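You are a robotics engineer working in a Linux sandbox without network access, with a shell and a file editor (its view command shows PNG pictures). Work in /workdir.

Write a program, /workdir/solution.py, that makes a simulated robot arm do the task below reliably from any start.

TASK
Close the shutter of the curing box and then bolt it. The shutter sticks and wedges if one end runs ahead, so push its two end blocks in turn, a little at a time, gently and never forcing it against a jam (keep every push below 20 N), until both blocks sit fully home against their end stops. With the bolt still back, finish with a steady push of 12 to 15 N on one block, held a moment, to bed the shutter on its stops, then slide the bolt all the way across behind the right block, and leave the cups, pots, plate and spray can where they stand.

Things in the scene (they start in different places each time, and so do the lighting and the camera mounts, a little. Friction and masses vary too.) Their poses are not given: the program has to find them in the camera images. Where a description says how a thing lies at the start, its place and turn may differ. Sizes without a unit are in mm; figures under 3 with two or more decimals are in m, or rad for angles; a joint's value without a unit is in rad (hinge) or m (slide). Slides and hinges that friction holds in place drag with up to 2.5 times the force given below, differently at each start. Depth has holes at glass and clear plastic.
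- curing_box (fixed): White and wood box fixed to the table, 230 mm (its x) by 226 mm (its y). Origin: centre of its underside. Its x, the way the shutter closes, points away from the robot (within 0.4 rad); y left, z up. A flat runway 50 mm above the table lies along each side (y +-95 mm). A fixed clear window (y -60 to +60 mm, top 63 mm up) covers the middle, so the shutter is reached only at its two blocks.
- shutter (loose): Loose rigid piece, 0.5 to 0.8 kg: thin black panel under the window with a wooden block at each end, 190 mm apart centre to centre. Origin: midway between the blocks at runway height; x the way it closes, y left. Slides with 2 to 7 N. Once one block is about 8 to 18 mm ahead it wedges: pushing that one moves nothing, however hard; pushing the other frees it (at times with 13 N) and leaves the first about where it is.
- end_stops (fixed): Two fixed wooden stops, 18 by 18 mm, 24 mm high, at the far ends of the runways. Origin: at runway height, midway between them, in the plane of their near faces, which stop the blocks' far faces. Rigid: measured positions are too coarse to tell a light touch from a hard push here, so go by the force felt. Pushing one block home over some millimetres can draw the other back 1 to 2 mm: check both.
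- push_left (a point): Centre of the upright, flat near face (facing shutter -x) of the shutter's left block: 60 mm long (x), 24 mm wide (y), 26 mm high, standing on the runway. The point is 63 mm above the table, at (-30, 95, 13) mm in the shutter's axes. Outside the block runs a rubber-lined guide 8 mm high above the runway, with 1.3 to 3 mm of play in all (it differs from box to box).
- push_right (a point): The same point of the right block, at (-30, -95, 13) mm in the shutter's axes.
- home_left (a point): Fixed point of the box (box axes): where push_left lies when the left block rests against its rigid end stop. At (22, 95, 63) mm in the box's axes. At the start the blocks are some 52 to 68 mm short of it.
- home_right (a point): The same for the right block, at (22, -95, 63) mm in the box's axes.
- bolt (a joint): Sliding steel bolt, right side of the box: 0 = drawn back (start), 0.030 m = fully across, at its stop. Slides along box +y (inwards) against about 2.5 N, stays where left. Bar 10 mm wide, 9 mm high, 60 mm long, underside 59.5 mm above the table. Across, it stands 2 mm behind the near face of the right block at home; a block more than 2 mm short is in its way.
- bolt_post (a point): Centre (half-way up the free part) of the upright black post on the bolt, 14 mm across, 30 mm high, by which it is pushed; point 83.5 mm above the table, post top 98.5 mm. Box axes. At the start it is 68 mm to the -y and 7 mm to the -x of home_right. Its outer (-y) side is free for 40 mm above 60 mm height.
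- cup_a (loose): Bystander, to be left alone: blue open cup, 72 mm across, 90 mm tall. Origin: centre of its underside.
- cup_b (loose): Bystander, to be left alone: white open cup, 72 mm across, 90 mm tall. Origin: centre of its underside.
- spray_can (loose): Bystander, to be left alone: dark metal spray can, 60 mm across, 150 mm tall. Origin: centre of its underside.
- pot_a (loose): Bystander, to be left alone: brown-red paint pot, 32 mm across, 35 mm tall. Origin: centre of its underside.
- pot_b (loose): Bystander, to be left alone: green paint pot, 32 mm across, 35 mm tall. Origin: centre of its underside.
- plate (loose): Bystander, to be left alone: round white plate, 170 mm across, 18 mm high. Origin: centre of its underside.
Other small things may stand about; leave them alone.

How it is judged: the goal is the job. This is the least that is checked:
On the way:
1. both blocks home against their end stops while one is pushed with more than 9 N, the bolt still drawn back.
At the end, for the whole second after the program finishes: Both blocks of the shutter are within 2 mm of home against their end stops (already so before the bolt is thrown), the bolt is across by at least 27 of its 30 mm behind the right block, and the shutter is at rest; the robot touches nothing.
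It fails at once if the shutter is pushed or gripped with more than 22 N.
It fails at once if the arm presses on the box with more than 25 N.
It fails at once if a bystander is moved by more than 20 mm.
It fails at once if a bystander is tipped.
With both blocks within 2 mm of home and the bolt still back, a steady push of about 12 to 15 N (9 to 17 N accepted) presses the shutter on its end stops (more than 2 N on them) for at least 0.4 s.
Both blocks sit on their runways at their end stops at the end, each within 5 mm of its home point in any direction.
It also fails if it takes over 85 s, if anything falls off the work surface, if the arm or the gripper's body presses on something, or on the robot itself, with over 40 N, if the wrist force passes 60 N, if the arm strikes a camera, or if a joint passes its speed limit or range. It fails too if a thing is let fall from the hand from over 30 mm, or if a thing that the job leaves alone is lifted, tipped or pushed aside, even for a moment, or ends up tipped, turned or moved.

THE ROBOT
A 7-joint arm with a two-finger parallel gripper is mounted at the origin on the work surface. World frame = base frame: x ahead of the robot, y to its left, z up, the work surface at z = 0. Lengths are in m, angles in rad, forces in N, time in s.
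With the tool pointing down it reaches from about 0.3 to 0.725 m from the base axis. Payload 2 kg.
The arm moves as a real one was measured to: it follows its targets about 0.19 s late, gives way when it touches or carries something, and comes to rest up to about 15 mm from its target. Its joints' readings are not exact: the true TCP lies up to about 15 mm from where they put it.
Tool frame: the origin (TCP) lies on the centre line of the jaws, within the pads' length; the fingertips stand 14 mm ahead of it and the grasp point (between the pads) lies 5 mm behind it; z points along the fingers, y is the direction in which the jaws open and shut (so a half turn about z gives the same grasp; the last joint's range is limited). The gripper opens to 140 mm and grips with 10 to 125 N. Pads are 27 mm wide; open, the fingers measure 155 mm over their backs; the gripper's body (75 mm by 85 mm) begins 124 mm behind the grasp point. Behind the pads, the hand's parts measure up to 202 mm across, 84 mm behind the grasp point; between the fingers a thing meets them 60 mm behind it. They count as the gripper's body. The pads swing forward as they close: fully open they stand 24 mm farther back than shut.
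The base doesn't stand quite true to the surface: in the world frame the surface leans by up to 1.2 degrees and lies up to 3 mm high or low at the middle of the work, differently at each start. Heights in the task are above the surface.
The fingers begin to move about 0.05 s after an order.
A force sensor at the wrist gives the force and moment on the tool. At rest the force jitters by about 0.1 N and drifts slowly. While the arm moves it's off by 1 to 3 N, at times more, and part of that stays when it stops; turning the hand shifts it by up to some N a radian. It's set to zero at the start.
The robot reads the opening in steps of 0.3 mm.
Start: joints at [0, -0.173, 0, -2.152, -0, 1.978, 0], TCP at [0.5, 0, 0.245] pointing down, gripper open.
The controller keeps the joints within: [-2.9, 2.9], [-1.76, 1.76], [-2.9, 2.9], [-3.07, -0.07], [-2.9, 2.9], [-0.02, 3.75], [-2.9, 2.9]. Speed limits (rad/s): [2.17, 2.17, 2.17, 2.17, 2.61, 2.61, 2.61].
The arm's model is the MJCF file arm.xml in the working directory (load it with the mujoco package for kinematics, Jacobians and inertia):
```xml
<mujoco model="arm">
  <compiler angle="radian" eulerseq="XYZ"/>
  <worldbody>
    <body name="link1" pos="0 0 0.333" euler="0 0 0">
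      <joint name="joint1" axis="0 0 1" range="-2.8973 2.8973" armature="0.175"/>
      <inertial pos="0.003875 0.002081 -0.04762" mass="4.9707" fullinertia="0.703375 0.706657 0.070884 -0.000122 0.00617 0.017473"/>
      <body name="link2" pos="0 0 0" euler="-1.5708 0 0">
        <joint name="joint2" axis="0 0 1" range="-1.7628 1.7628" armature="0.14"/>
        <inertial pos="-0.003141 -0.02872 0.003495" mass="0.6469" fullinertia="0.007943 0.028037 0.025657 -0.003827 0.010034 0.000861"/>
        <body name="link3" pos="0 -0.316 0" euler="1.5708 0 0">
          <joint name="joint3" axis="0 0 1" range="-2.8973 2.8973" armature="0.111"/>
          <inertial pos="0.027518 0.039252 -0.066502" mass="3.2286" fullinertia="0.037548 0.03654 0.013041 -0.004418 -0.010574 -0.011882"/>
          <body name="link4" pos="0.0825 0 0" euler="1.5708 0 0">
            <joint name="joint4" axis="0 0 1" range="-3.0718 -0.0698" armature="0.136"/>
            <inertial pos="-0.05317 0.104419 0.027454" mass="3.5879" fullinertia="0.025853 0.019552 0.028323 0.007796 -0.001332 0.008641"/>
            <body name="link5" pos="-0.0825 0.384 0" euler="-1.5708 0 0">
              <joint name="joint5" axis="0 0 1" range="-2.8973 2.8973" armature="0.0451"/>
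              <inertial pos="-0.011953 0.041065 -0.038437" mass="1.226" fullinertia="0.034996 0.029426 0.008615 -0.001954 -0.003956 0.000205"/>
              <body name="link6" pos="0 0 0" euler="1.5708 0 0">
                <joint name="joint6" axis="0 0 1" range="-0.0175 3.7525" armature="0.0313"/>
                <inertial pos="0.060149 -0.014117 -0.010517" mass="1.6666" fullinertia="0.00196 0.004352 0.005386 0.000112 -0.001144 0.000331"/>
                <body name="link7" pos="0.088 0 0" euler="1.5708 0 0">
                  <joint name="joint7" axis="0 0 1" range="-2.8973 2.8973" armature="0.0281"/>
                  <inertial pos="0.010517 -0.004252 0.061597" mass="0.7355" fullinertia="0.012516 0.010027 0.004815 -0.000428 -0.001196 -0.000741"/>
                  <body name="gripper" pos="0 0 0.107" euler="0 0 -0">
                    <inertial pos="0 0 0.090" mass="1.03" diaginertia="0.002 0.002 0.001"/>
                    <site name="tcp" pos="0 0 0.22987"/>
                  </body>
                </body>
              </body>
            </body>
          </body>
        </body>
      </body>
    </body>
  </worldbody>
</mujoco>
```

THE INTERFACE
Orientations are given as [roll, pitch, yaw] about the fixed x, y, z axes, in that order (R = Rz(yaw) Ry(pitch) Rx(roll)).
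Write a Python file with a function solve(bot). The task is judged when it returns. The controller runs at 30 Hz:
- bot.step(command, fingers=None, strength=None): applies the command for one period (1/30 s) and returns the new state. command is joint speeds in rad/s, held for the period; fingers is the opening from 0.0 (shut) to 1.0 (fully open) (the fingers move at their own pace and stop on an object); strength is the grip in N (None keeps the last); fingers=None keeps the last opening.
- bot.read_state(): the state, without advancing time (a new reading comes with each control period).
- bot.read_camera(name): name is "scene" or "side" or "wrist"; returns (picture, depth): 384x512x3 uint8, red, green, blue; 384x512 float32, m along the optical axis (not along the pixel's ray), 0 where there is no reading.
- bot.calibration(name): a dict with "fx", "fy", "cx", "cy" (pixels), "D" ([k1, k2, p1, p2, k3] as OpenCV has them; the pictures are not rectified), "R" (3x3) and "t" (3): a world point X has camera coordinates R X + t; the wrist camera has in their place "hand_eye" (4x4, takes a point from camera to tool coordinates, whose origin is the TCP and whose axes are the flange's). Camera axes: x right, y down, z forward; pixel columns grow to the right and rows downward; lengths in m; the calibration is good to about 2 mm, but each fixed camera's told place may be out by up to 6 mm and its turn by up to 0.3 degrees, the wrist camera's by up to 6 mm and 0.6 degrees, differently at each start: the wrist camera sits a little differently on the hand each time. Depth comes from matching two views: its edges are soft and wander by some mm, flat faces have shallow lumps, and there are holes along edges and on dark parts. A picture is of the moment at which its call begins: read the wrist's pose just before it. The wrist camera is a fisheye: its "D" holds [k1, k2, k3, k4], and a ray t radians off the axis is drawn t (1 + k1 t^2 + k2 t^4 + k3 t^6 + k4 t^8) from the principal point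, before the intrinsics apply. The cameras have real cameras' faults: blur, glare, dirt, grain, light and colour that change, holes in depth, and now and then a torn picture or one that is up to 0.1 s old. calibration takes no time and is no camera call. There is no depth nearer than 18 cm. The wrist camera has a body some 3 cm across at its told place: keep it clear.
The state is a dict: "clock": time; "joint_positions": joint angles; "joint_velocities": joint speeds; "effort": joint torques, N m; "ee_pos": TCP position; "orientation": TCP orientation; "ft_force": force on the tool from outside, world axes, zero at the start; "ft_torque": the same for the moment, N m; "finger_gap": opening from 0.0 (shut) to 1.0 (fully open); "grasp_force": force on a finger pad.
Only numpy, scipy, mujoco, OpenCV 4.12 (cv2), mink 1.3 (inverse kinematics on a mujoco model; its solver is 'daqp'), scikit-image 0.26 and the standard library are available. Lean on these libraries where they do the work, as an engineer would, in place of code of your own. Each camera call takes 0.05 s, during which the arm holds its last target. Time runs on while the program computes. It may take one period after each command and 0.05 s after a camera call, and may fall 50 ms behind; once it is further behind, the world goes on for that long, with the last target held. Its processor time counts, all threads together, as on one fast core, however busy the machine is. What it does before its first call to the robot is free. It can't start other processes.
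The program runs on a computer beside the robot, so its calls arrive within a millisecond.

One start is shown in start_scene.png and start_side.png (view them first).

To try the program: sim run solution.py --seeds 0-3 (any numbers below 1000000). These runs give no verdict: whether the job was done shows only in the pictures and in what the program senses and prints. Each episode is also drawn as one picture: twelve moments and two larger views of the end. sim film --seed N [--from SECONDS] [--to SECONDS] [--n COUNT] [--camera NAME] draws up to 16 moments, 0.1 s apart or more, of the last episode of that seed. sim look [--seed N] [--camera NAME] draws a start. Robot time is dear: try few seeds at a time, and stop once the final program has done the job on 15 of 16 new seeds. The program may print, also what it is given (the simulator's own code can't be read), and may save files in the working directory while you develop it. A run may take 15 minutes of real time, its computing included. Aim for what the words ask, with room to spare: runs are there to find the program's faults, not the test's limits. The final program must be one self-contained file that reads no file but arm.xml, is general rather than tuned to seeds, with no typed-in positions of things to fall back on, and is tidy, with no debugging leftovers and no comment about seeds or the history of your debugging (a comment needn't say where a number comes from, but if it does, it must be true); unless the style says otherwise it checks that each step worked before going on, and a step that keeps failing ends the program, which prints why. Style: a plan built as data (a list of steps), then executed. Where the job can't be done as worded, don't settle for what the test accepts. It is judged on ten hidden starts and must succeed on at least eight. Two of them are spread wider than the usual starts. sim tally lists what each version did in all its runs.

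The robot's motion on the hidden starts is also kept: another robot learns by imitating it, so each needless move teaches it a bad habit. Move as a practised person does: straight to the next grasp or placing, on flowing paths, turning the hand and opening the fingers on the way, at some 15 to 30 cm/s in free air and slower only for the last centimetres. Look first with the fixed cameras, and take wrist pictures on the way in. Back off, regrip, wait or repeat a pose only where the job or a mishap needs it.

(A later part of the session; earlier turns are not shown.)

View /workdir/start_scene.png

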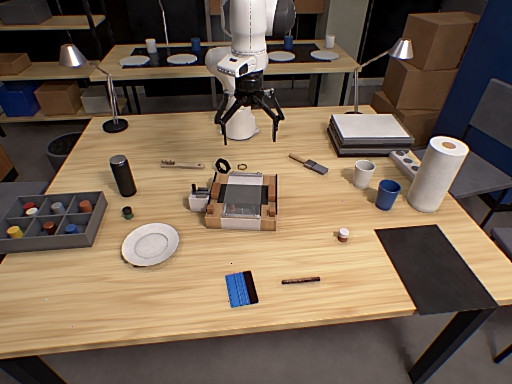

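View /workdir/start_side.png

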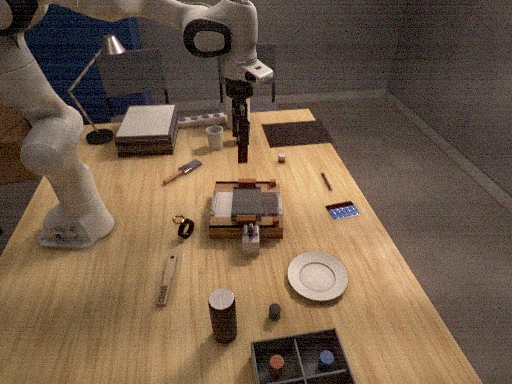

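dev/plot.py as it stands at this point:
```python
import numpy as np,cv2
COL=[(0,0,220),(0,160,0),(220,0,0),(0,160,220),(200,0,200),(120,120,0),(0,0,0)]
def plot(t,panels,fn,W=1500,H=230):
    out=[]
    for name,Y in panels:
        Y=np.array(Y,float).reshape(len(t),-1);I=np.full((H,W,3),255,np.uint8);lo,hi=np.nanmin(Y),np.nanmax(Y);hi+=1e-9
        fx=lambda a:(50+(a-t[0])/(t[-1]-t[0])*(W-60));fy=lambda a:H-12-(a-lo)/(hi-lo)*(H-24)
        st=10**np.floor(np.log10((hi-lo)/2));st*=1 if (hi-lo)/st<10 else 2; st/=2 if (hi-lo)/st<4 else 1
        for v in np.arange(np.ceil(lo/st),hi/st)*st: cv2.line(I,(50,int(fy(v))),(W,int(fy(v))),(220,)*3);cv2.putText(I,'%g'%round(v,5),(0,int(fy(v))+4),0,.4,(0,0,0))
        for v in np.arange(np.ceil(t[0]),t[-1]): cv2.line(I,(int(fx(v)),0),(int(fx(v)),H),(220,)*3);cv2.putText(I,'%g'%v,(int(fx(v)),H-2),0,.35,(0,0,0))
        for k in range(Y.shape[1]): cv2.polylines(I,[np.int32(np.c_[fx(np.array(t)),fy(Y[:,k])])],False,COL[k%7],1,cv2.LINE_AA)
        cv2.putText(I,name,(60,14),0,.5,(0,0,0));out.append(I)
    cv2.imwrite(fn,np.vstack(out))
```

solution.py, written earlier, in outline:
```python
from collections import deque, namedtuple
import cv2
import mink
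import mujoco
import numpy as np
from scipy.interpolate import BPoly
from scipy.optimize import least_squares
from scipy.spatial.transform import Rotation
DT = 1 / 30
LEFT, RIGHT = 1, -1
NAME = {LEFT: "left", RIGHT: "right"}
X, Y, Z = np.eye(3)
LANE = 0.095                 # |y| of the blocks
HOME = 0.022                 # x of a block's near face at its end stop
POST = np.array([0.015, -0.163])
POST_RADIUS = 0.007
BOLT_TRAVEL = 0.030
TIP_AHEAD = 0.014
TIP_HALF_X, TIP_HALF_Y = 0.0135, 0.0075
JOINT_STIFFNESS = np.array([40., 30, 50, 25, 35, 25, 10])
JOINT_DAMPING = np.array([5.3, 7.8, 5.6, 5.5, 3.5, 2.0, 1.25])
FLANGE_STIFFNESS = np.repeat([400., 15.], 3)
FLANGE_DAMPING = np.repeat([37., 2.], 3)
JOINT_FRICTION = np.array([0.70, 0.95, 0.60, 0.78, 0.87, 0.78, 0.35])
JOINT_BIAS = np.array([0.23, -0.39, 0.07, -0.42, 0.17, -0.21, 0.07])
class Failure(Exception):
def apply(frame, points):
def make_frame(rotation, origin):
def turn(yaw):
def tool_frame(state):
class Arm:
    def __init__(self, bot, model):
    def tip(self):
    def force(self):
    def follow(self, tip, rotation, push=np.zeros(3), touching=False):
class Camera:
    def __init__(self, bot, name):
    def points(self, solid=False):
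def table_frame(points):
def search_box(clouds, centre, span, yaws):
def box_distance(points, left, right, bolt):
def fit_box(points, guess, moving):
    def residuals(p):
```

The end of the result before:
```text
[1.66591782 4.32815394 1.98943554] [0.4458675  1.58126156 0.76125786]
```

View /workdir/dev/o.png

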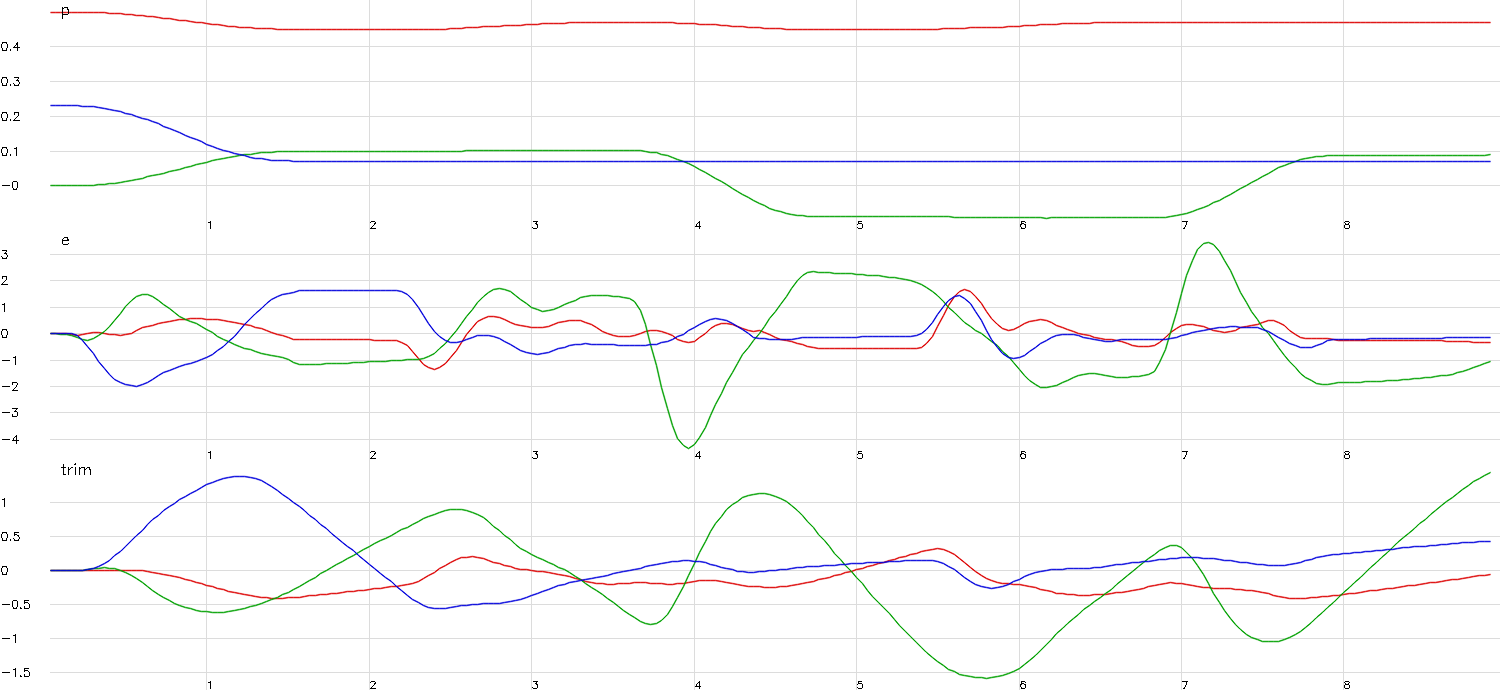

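```bash
cd /workdir; cp solution.py dev/head.py; cat > dev/tail.py <<'E'


# ------------------------------------------------------------------------------------ the job

PUSH_HEIGHT, CROSS_HEIGHT, LOOK_HEIGHT = 0.064, 0.074, 0.082
PUSH_LANE = 0.094
STAND_OFF = 0.006
PUSH_SPEED = 0.018
FLIP = np.diag([1., -1, -1])

Push = namedtuple("Push", "touched reached peak blocked")


def ease(*knots):
    """A smooth curve through (time, value) or (time, value, speed) knots, level outside them."""
    times = [knot[0] for knot in knots]
    curve = BPoly.from_derivatives(times, [[knot[1], knot[2] if len(knot) > 2 else 0, 0] for knot in knots])
    return lambda t: float(curve(np.clip(t, times[0], times[-1])))


class Job:
    def __init__(self, bot, model):
        self.fixed = [Camera(bot, name) for name in ("scene", "side")]
        self.wrist = Camera(bot, "wrist")
        self.arm = Arm(bot, model)
        self.hand = tool_frame(self.arm.state)[:3, :3]
        self.blocks = {LEFT: HOME - 0.06, RIGHT: HOME - 0.06}
        self.bolt = 0.0
        self.sighted = set()

    def origin(self, y):
        share = np.clip(0.5 + y / (2 * LANE), 0, 1)
        return share * self.origins[LEFT] + (1 - share) * self.origins[RIGHT]

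    def to_world(self, point):
        return self.origin(point[1]) + self.axes @ point

    def to_box(self, point):
        local = np.zeros(3)
        for _ in range(3):
            local = (point - self.origin(local[1])) @ self.axes
        return local

    @property
    def tip(self):
        return self.to_box(self.arm.tip)

    @property
    def aim(self):
        return self.to_box(self.arm.tip_path[-1])

    def survey(self):
        clouds = [camera.points() for camera in self.fixed]
        tables = [table_frame(cloud) for cloud in clouds]
        level = [apply(np.linalg.inv(table), cloud) for table, cloud in zip(tables, clouds)]
        x, y, yaw, score = search_box(level, np.array([0.52, 0]), 0.35, np.arange(-0.66, 0.67, 0.06))
        print('coarse',x,y,yaw,score)
        self.lean = Rotation.from_matrix([table[:3, :3] for table in tables]).mean().as_matrix()
        shift = camera_shift(np.vstack([self.wrist.points() for _ in range(2)]))
        self.wrist.mount[:3, 3] -= shift
        cloud = apply(tool_frame(self.arm.state), self.wrist.points(solid=True))
        table = table_frame(cloud)
        x, y, yaw, score = search_box([apply(np.linalg.inv(table), cloud)], np.array([x, y]), 0.05, yaw + np.arange(-2, 3) * 0.03)
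        self.box, moving = fit_box(cloud, table @ make_frame(turn(yaw), [x, y, 0]), (self.blocks[LEFT], self.blocks[RIGHT], 0))
        print('fine',x,y,yaw,score,self.box[:3,3],moving,'shift',shift)
        self.blocks = {LEFT: moving[0], RIGHT: moving[1]}
        self.axes = self.lean @ turn(np.arctan2(self.box[1, 0], self.box[0, 0]))
        self.origins = {side: self.box[:3, 3] for side in NAME}

    def sight(self, side):
        tip = self.arm.tip
        cloud = apply(tool_frame(self.arm.state), self.wrist.points(solid=True))
        table = table_frame(cloud)
        x, y, _ = apply(np.linalg.inv(table), self.box[:3, 3])
        guess = table @ make_frame(turn(np.arctan2(self.box[1, 0], self.box[0, 0])), [x, y, 0])
        box, moving = fit_box(cloud, guess, (self.blocks[LEFT], self.blocks[RIGHT], self.bolt))
        local = apply(np.linalg.inv(box), tip)
        print('sight',side,(local-self.tip)*1e3,moving*1e3)
        self.origins[side] = tip - self.axes @ local
        if not self.sighted:
            self.origins[-side] = self.origins[side]
        self.sighted.add(side)

    def move(self, duration, *curves):
        start = Rotation.from_matrix(self.hand)
        swing = (Rotation.from_matrix(self.box[:3, :3] @ FLIP) * start.inv()).as_rotvec()
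        progress = ease((0, 0), (0.85 * duration, 1))
        for t in np.arange(1, round(duration / DT) + 1) * DT:
            self.hand = (Rotation.from_rotvec(swing * progress(t)) * start).as_matrix()
            self.arm.follow(self.to_world(np.array([curve(t) for curve in curves])), self.hand)

    def go(self, goal, duration, rest=0):
        self.move(duration + rest, *(ease((0, a), (duration, b)) for a, b in zip(self.aim, goal)))

    def cross(self, side, height, speed):
        x, y, z = self.aim
        clear = min(x - 0.005, min(self.blocks.values()) - TIP_HALF_X - STAND_OFF - 0.002)
        end = 1.45
        self.move(end, ease((0, x), (0.6, clear), (1.2, clear), (end, clear + 0.125 * speed, speed)),
                  ease((0.15, y), (end - 0.05, side * PUSH_LANE)),
                  ease((0.1, z), (0.6, CROSS_HEIGHT), (0.95, CROSS_HEIGHT), (end, height)))

    def push(self, axis, goal, limit, speed=PUSH_SPEED, timeout=4):
        aim, direction = self.aim, self.axes @ axis
        felt, touched, peak = 0.0, None, 0.0
        for _ in range(round(timeout / DT)):
            place = self.tip @ axis
            felt += 0.5 * (-self.arm.force @ direction - felt)
            peak = max(peak, felt)
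            if touched is None and felt > 1.5:
                touched = place
            if felt > limit or place > goal:
                break
            aim = aim + axis * speed * DT
            self.arm.follow(self.to_world(aim), self.hand, 0.7 * max(felt, 0) * direction, felt > 1.5)
        self.arm.follow(self.to_world(aim + axis * (place - aim @ axis)), self.hand)
        return Push(touched, place, peak, felt > limit)
E
cat dev/head.py dev/tail.py > solution.py
cat > dev/rec.py <<'E'
import pickle,time,numpy as np
class Rec:
    def __init__(s,bot): s.b=bot;s.log=[];s.shots=[];s.job=None;s.tag=''
    def __getattr__(s,k): return getattr(s.b,k)
    def read_camera(s,n):
        st=s.b.read_state();r=s.b.read_camera(n);s.shots.append((n,st,r));return r
    def step(s,*a,**k):
        st=s.b.step(*a,**k);j=s.job
        if j is not None:
            tip=st['ee_pos']+.014*s.S.tool_frame(st)[:3,2]
            s.log.append(dict(st,tip=j.to_box(tip),ref=j.to_box(j.arm.tip_path[0]),F=st['ft_force']@j.axes,qc=j.arm.target.copy(),tag=s.tag))
        return st
    def save(s,pre):
        o=s.job.origins[1] if hasattr(s.job,'origins') else np.zeros(3);fn='/workdir/data/%s_%d_%d.pkl'%(pre,o[0]*1e3,o[1]*1e3);print(fn)
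        pickle.dump(dict(log=s.log,shots=s.shots,cal={n:s.b.calibration(n) for n in('scene','side','wrist')}),open(fn,'wb'))
E
cat > dev/exp3.py <<'E'
import sys; sys.path[:0]=['/workdir/dev','/workdir']
import solution as S; from solution import *; from rec import Rec
np.set_printoptions(suppress=True,precision=4)
def solve(bot):
    m=mujoco.MjModel.from_xml_path('/workdir/arm.xml');r=Rec(bot);r.S=S;j=Job(r,m)
    try:
        j.survey();r.job=j
        side=min(j.blocks,key=j.blocks.get)
        j.go([j.blocks[side]-TIP_HALF_X-.014,side*PUSH_LANE,LOOK_HEIGHT],1.4,.15);j.sight(side)
        # runway touch, to calibrate the height
        j.go([j.blocks[side]-TIP_HALF_X-.024,side*.096,.058],.8,.1)
        print('z touch',j.push(-Z,-.042,2.5,.008))
        j.go([j.blocks[side]-TIP_HALF_X-.008,side*PUSH_LANE,PUSH_HEIGHT],.7)
        for i,lead in enumerate([.005,.005,.005,.02,.005,.02,.005,.005,.005,.005,.005]):
            goal=j.blocks[-side]+lead
            p=j.push(X,goal-TIP_HALF_X,10 if lead>.01 else 13,.012)
            print(i,side,'exp %.1f touch %.1f reach %.1f peak %.1f'%(j.blocks[side]*1e3,((p.touched or np.nan)+TIP_HALF_X)*1e3,(p.reached+TIP_HALF_X)*1e3,p.peak),p.blocked)
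            j.blocks[side]=p.reached+TIP_HALF_X;side=-side
            if side in j.sighted: j.cross(side,PUSH_HEIGHT,.012)
            else:
                j.cross(side,CROSS_HEIGHT,0);j.go(j.aim,.15);j.sight(side);j.go([j.blocks[side]-TIP_HALF_X-.008,side*PUSH_LANE,PUSH_HEIGHT],.5)
    finally: r.save('e3')
E
cat > dev/pl.py <<'E'
import sys; sys.path.insert(0,'/workdir/dev')
import pickle,numpy as np;from plot import plot
d=pickle.load(open(sys.argv[1],'rb'));L=d['log']
if len(sys.argv)>2: L=[s for s in L if float(sys.argv[2])<=s['clock']<=float(sys.argv[3])]
g=lambda k:np.array([s[k] for s in L]);t=g('clock');p=g('tip')*1e3;r=g('ref')*1e3
plot(t,[('x+13.5',np.clip(np.c_[p[:,0],r[:,0]]+13.5,-70,40)),('y',np.c_[p[:,1],r[:,1]]),('z',np.clip(np.c_[p[:,2],r[:,2]],0,115)),('err',p-r),('F',g('F')*[-1,-1,1]),('vx',np.clip(np.gradient(p[:,0],t),-60,80))],sys.argv[4] if len(sys.argv)>4 else 'dev/o.png',W=1800,H=240)
E
sim run dev/exp3.py --seeds 1-2
```

```text
seed 1: ran (44.51 s, 0.06 s of it while the program computed)
  peaks (forces smoothed over 0.04 s; joint_speed as a share of its limit): {'wrist_N': 15.79, 'joint_speed': 0.29}
  printed:
    coarse 0.455 0.18 0.3599999999999991 0.5517552853918204
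    fine 0.47000000000000003 0.175 0.3599999999999991 0.7848784878487849 [0.4709 0.1729 0.0061] [-0.043  -0.0402 -0.0012] shift [ 0.002   0.0046 -0.0003]
    sight 1 [-0.6854 -9.3008 -1.6148] [-34.4329 -40.7882  -0.863 ]
    z touch Push(touched=np.float64(-0.04960180316969151), reached=np.float64(-0.04965491050957095), peak=np.float64(3.302274373773609), blocked=np.True_)
    0 1 exp -43.0 touch -37.3 reach -34.9 peak 1.5 False
    sight -1 [ 4.1734  3.2405 -0.1466] [-32.0813 -37.2777   0.    ]
    1 -1 exp -40.2 touch nan reach -29.8 peak 1.4 False
    2 1 exp -34.9 touch nan reach -24.5 peak 1.2 False
    3 -1 exp -29.8 touch -17.9 reach -9.9 peak 10.0 True
    4 1 exp -24.5 touch -22.8 reach -4.9 peak 6.2 False
    5 -1 exp -9.9 touch 7.4 reach 10.5 peak 10.0 True
    6 1 exp -4.9 touch -2.3 reach 15.9 peak 5.8 False
    7 -1 exp 10.5 touch nan reach 21.2 peak 1.5 False
    8 1 exp 15.9 touch 20.5 reach 21.3 peak 13.1 True
    9 -1 exp 21.2 touch 22.4 reach 23.2 peak 13.3 True
    10 1 exp 21.3 touch 20.4 reach 21.3 peak 13.6 True
    /workdir/data/e3_468_181.pkl
seed 2: ran (45.3 s, 0.05 s of it while the program computed)
  peaks (forces smoothed over 0.04 s; joint_speed as a share of its limit): {'wrist_N': 14.99, 'joint_speed': 0.37}
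  printed:
    coarse 0.515 0.085 -0.3000000000000004 0.6540200940746387
    fine 0.53 0.07500000000000001 -0.3300000000000004 0.7801801801801802 [0.5322 0.0751 0.0076] [-0.0401 -0.0382 -0.0017] shift [ 0.0034 -0.0004  0.0019]
    sight 1 [ 5.5448 -1.7602  0.4823] [-37.671  -38.7009  -1.6868]
    z touch Push(touched=np.float64(-0.04962426552639697), reached=np.float64(-0.04962426552639697), peak=np.float64(2.6877649085864945), blocked=np.True_)
    0 1 exp -40.1 touch -41.7 reach -32.9 peak 2.2 False
    sight -1 [-1.7471  1.1397 -0.2253] [-30.3673 -38.3521   0.    ]
    1 -1 exp -38.2 touch -39.4 reach -27.8 peak 1.7 False
    2 1 exp -32.9 touch -30.5 reach -22.6 peak 1.6 False
    3 -1 exp -27.8 touch -25.6 reach -6.1 peak 10.4 True
    4 1 exp -22.6 touch -20.4 reach -0.7 peak 6.4 False
    5 -1 exp -6.1 touch 9.3 reach 16.5 peak 10.4 True
    6 1 exp -0.7 touch 2.1 reach 20.6 peak 13.7 True
    7 -1 exp 16.5 touch 17.1 reach 21.7 peak 13.5 True
    8 1 exp 20.6 touch 19.8 reach 20.7 peak 13.5 True
    9 -1 exp 21.7 touch 20.7 reach 21.6 peak 13.2 True
    10 1 exp 20.7 touch 19.7 reach 20.7 peak 13.1 True
    /workdir/data/e3_527_78.pkl
seed 1 drawn, picture: /workdir/pics/film_14_1.png
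seed 2 drawn, picture: /workdir/pics/film_14_2.png
2 run
```

```bash
cd /workdir; python dev/pl.py data/e3_468_181.pkl 0 28 dev/o.png;python dev/pl.py data/e3_527_78.pkl 0 36 dev/o2.png
```

View /workdir/dev/o.png

View /workdir/dev/o2.png

View /workdir/pics/film_14_1.png

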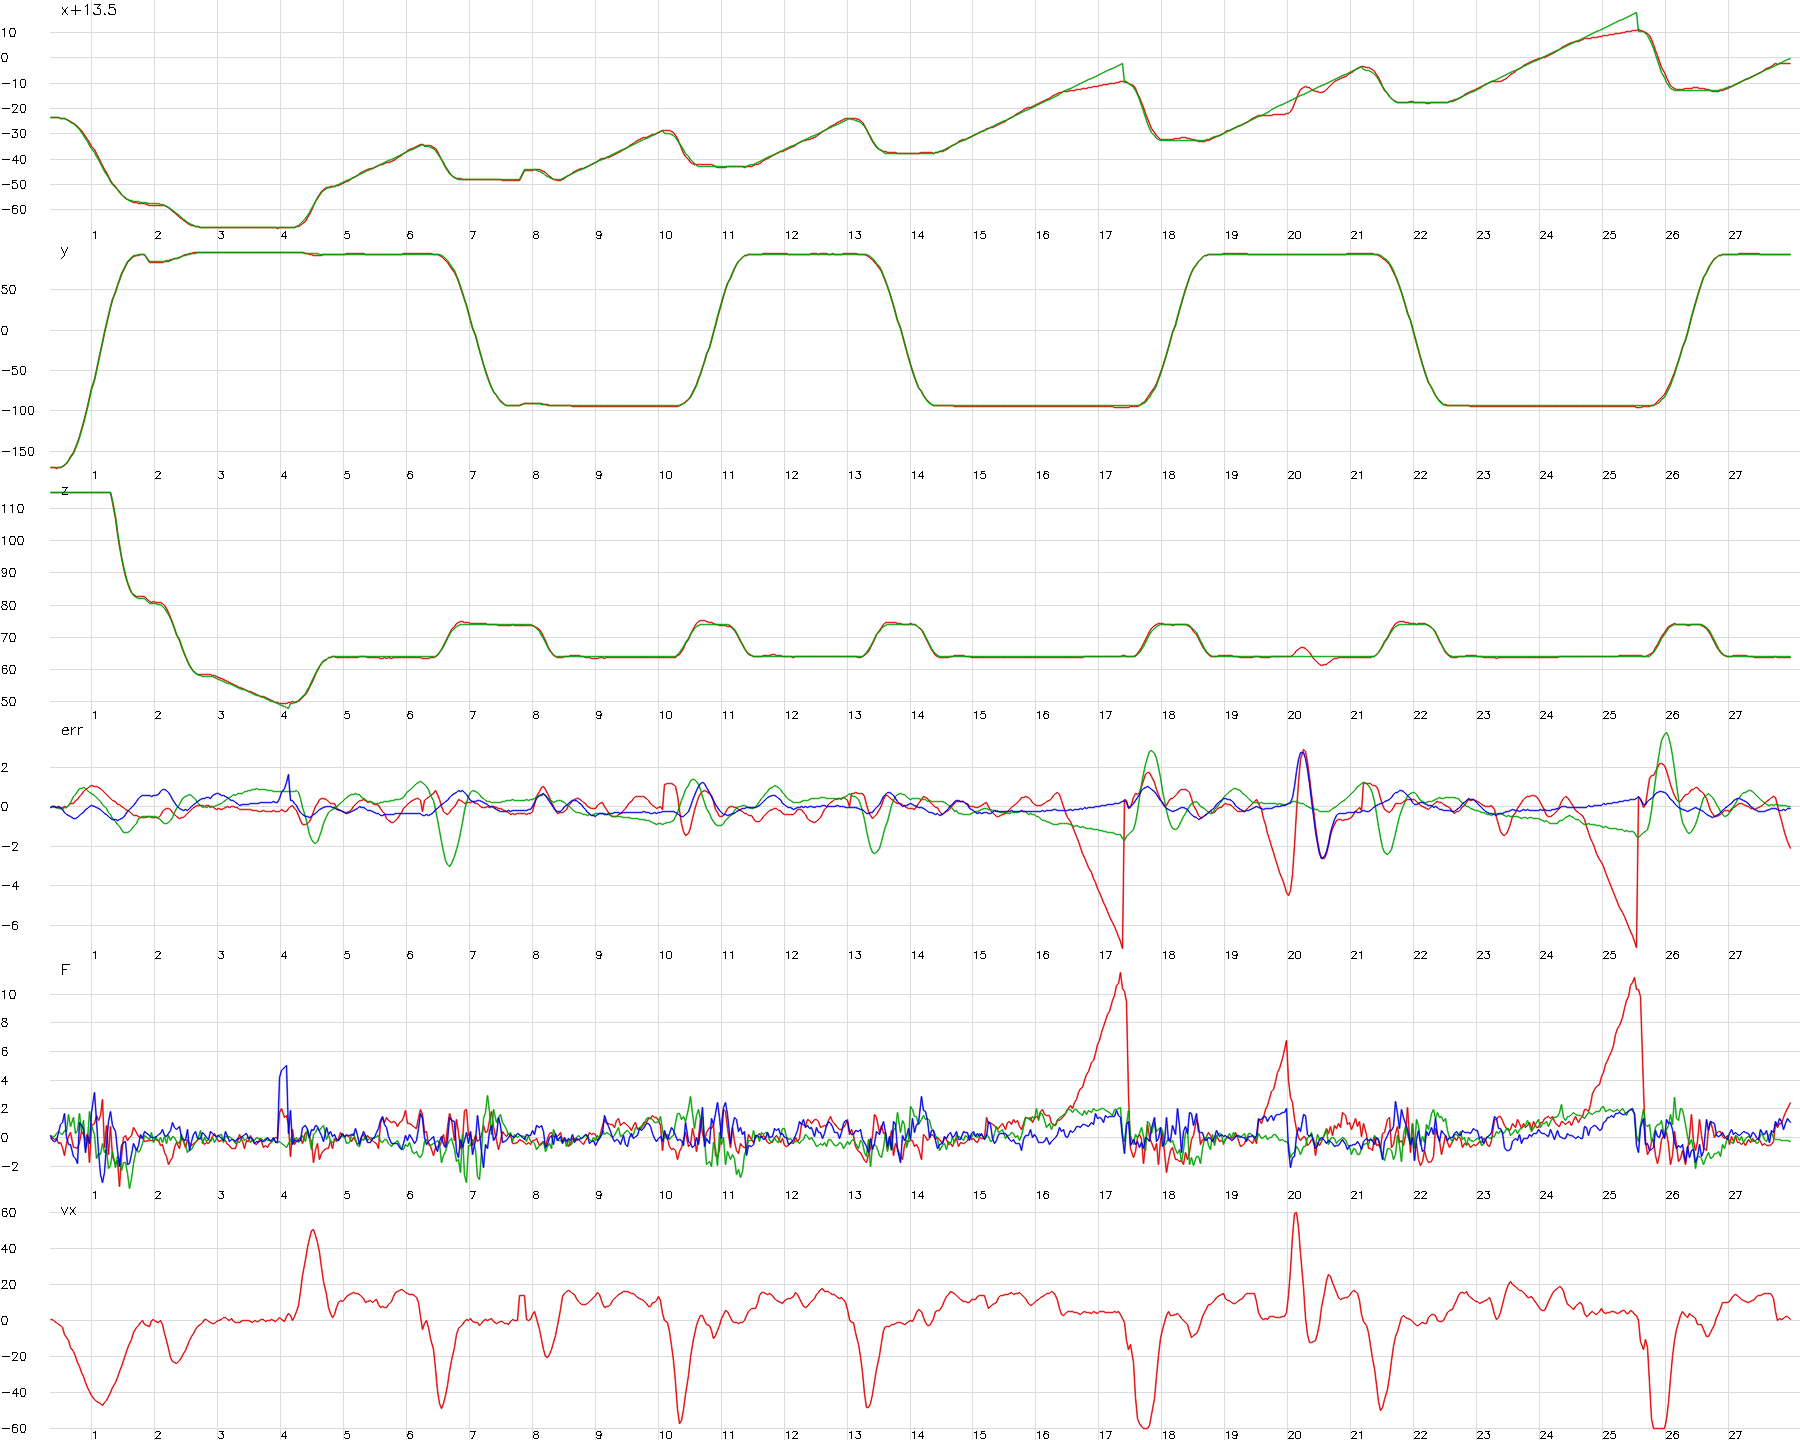

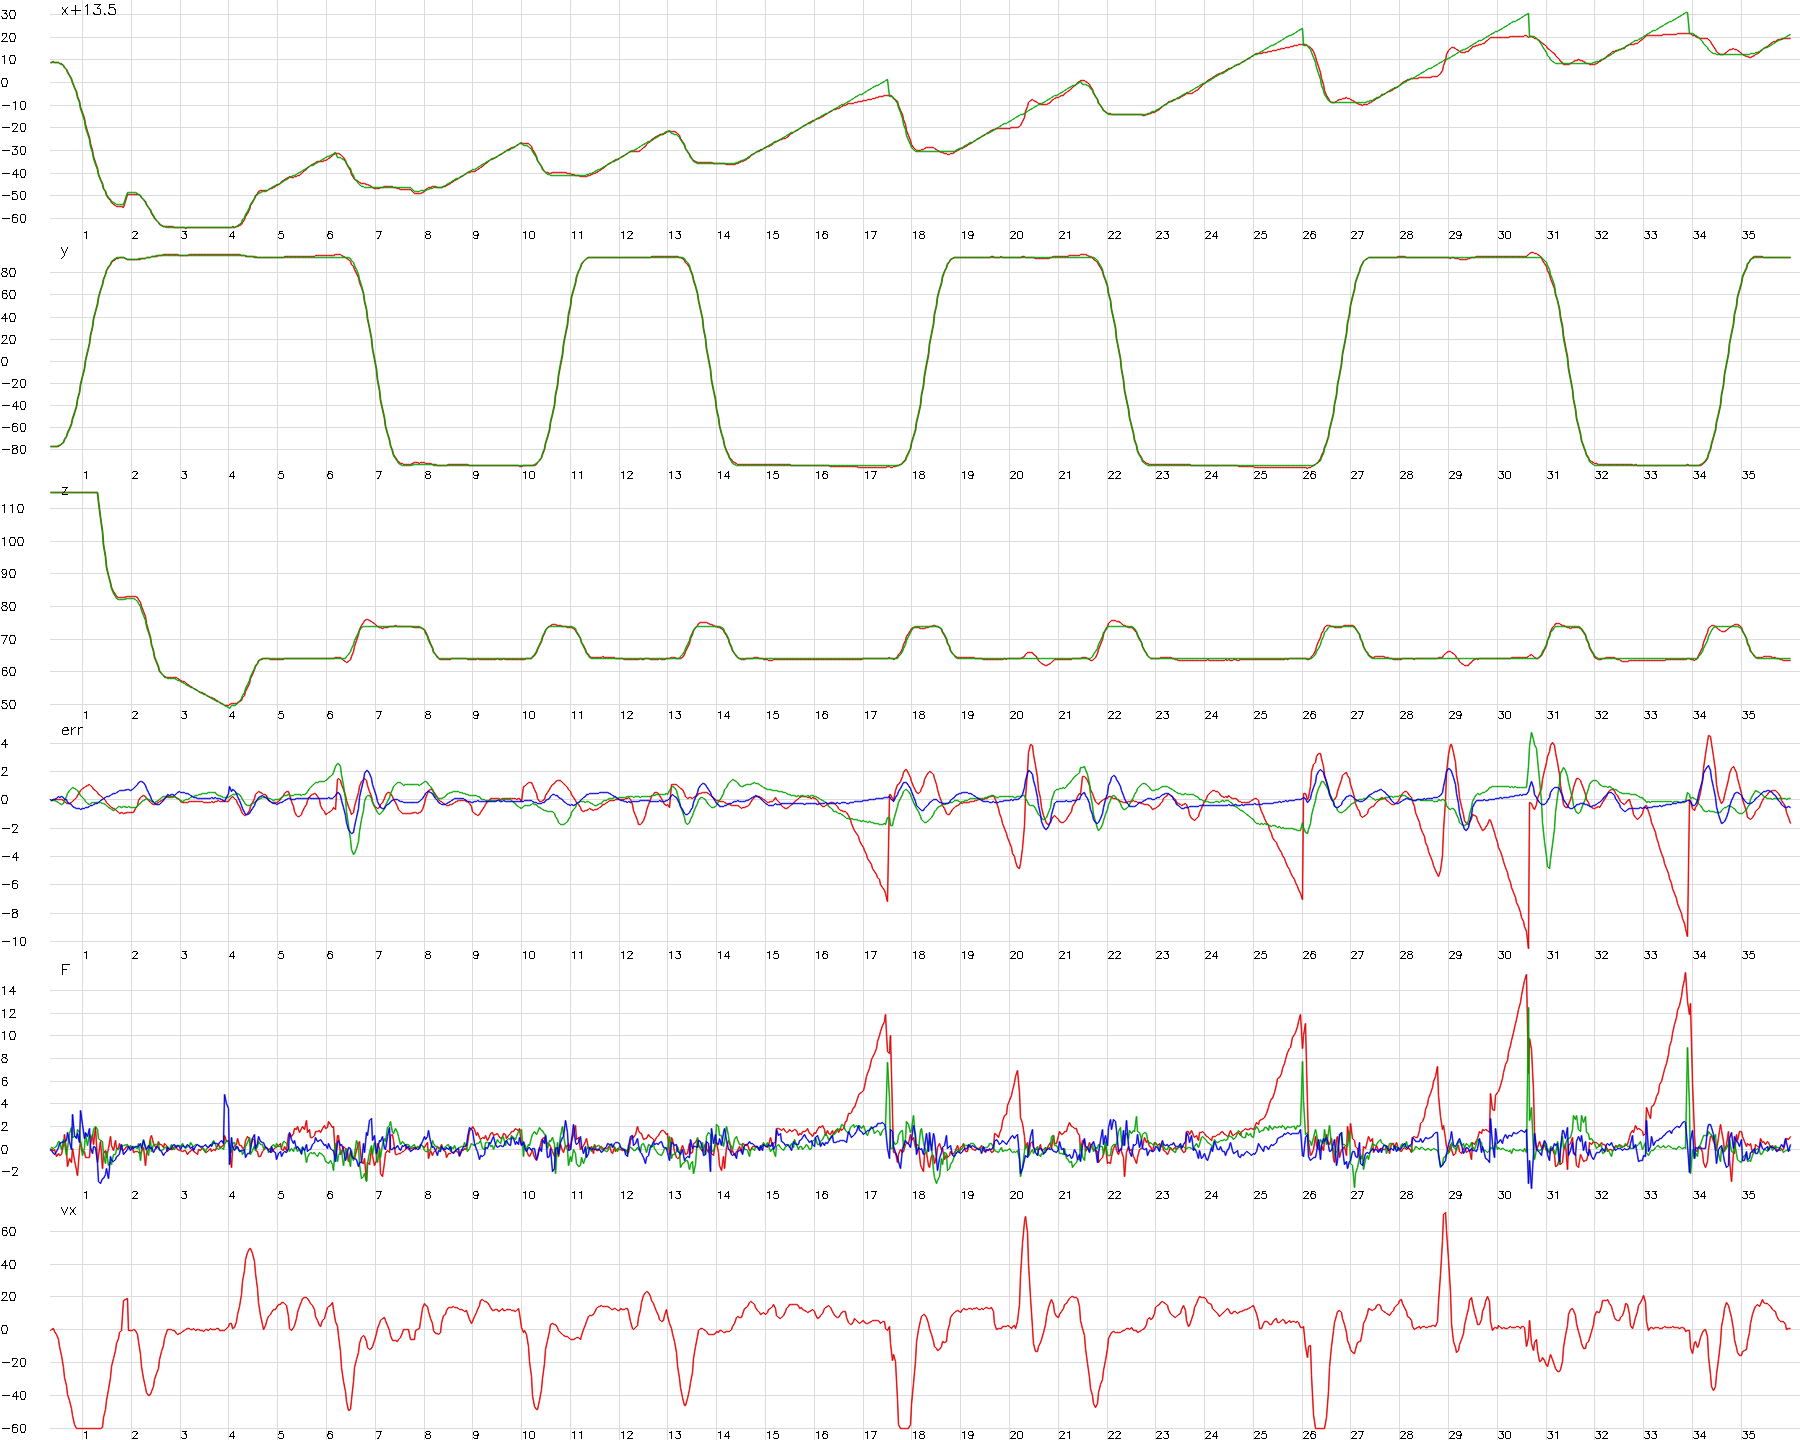

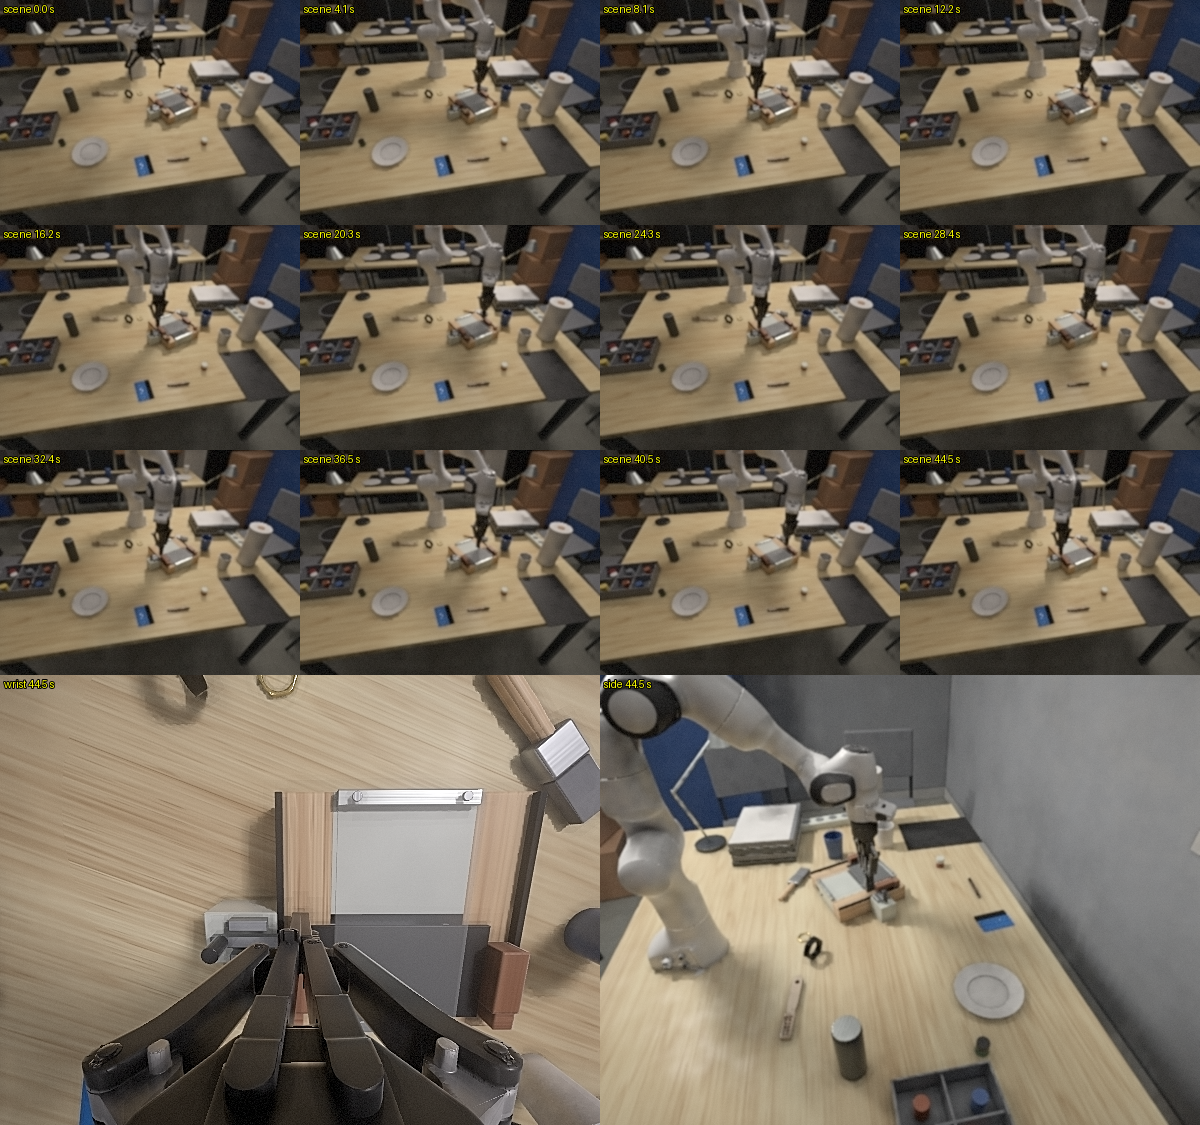

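```bash
cd /workdir; cat > dev/a6.py <<'E'
import sys; sys.path[:0]=['/workdir/dev','/workdir']
from solution import *; import pickle,glob,time
np.set_printoptions(suppress=True,precision=2,linewidth=170)
class B:
    def __init__(s,cal): s.cal=cal
    def calibration(s,n): return s.cal[n]
    def read_camera(s,n): return s.img
for f in glob.glob('data/e3*'):
    d=pickle.load(open(f,'rb'));L=d['log'];g=lambda k:np.array([s[k] for s in L]);p=g('tip');F=g('F')
    mid=np.where(np.diff(np.sign(p[:,1]))!=0)[0][1:]
    print(np.array([F[i-14:i+22].mean(0) for i in mid]).T); print('tail',np.array([F[i+19:i+29].mean(0) for i in mid]).T[0])
    b=B(d['cal']);c=Camera(b,'wrist')
    for n,st,img in d['shots'][-3:]:
        b.img=img;cloud=apply(tool_frame(st),c.points(True));T=table_frame(cloud);o=np.array(f[:-4].split('_')[1:],float)/1e3;y0=.36 if o[0]<.5 else -.33
        x,y,yaw,sc=search_box([apply(np.linalg.inv(T),cloud)],o,.03,[y0]);bx,mv=fit_box(cloud,T@make_frame(turn(yaw),[x,y,0]),(-.038,-.038,0));r=[]
        for k in range(12):
            a=k*np.pi/6;t0=time.time()
            try: b2,m2=fit_box(cloud,bx@make_frame(turn(.02*(-1)**k),[.008*np.cos(a),.008*np.sin(a),0]),(-.046,-.046,0));r.append(np.linalg.norm(b2[:3,3]-bx[:3,3])*1e3)
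            except Failure: r.append(-1)
        print(round(sc,2),(np.array([x,y])-bx[:2,3])*1e3,mv*1e3,np.array(r),round(time.time()-t0,3))
for f in sorted(glob.glob('data/g*')):
    d=pickle.load(open(f,'rb'));b=B({n:d[n+'_cal'] for n in('scene','side')});lv=[]
    for n in('scene','side'):
        b.img=d[n][0];P=Camera(b,n).points();lv.append(apply(np.linalg.inv(table_frame(P)),P))
    t0=time.time();r=search_box(lv,np.array([.52,0]),.4,np.arange(-.66,.67,.06));t0=time.time()-t0
    lv=[P[np.hypot(*(P[:,:2]-r[:2]).T)>.19] for P in lv]
    print(np.array(r),np.array(search_box(lv,np.array([.52,0]),.4,np.arange(-.66,.67,.06))),round(t0,3))
E
python dev/a6.py
```

```text
[[ 0.49 -0.32  0.11  0.27  0.32 -0.29  0.32 -0.32  0.01 -0.04  0.15]
 [-0.07 -0.13 -0.31  0.14 -0.79  0.07 -0.89  0.01 -0.22  0.03  0.07]
 [ 0.27  0.21  0.15  0.18  0.61 -0.23  0.14  0.13  0.43  0.12  0.61]]
tail [-0.13 -0.06 -0.18 -0.1  -0.2  -0.12 -0.17 -0.45 -0.15 -0.12   nan]
0.78 [-3.49  1.99] [-38.79 -40.75  -2.89] [0.31 0.21 0.32 0.34 0.34 0.33 0.16 0.5  0.35 0.22 0.36 0.29] 0.086
0.48 [-1.63 -0.25] [-37.67 -38.7   -1.68] [0.01 0.01 0.01 0.02 0.02 0.04 0.01 0.01 0.   0.   0.   0.01] 0.107
0.39 [-1.45  1.56] [-30.35 -38.48   0.  ] [0.01 0.   0.01 0.03 0.01 0.01 0.18 0.3  0.36 0.4  0.   0.01] 0.05
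[[-0.31  0.01  0.19  0.6   0.32  0.27  0.53 -0.02 -0.13  0.09  0.42]
 [ 0.18  0.32 -0.27  0.36 -0.17  0.1  -0.07  0.43 -0.12  0.36 -0.13]
 [-0.03  0.44  0.29  0.36  0.29 -0.08  0.32  0.61  0.27  0.24  0.89]]
tail [ 0.34  0.08  0.31  0.13  0.3   0.25  0.27 -0.04  0.38  0.21   nan]
0.79 [ 0.15 -2.35] [-42.79 -40.33  -1.06] [0.05 0.05 0.05 0.05 0.05 0.12 0.04 0.12 0.12 0.11 0.11 0.06] 0.091
0.43 [-0.83 -2.58] [-35.38 -40.76  -0.93] [0.01 0.02 0.02 0.01 0.01 0.   0.02 0.02 0.01 0.02 0.01 0.02] 0.067
0.37 [1.75 2.3 ] [-32.17 -37.32   0.  ] [0.01 0.   0.   0.   0.03 0.03 0.03 0.03 0.04 0.   0.03 0.  ] 0.131
[ 0.51 -0.1  -0.42  0.57] [ 0.48 -0.1  -0.18  0.  ] 0.026
[ 0.52  0.09 -0.36  0.64] [ 0.48  0.09 -0.12  0.  ] 0.027
[ 0.49 -0.03  0.06  0.64] [ 0.48 -0.01 -0.12  0.  ] 0.027
[ 0.51 -0.04 -0.36  0.61] [ 0.53 -0.02  0.42  0.  ] 0.027
[0.46 0.18 0.36 0.57] [0.45 0.18 0.54 0.  ] 0.027
[ 0.54  0.18 -0.18  0.62] [0.51 0.2  0.18 0.  ] 0.027
[ 0.48  0.06 -0.12  0.66] [0.48 0.08 0.6  0.  ] 0.028
[ 0.55  0.19 -0.24  0.58] [0.53 0.21 0.18 0.  ] 0.027
/workdir/dev/a6.py:11: RuntimeWarning: Mean of empty slice.
  print(np.array([F[i-14:i+22].mean(0) for i in mid]).T); print('tail',np.array([F[i+19:i+29].mean(0) for i in mid]).T[0])
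numpy/_core/_methods.py:136: RuntimeWarning: invalid value encountered in divide
  ret = um.true_divide(
```

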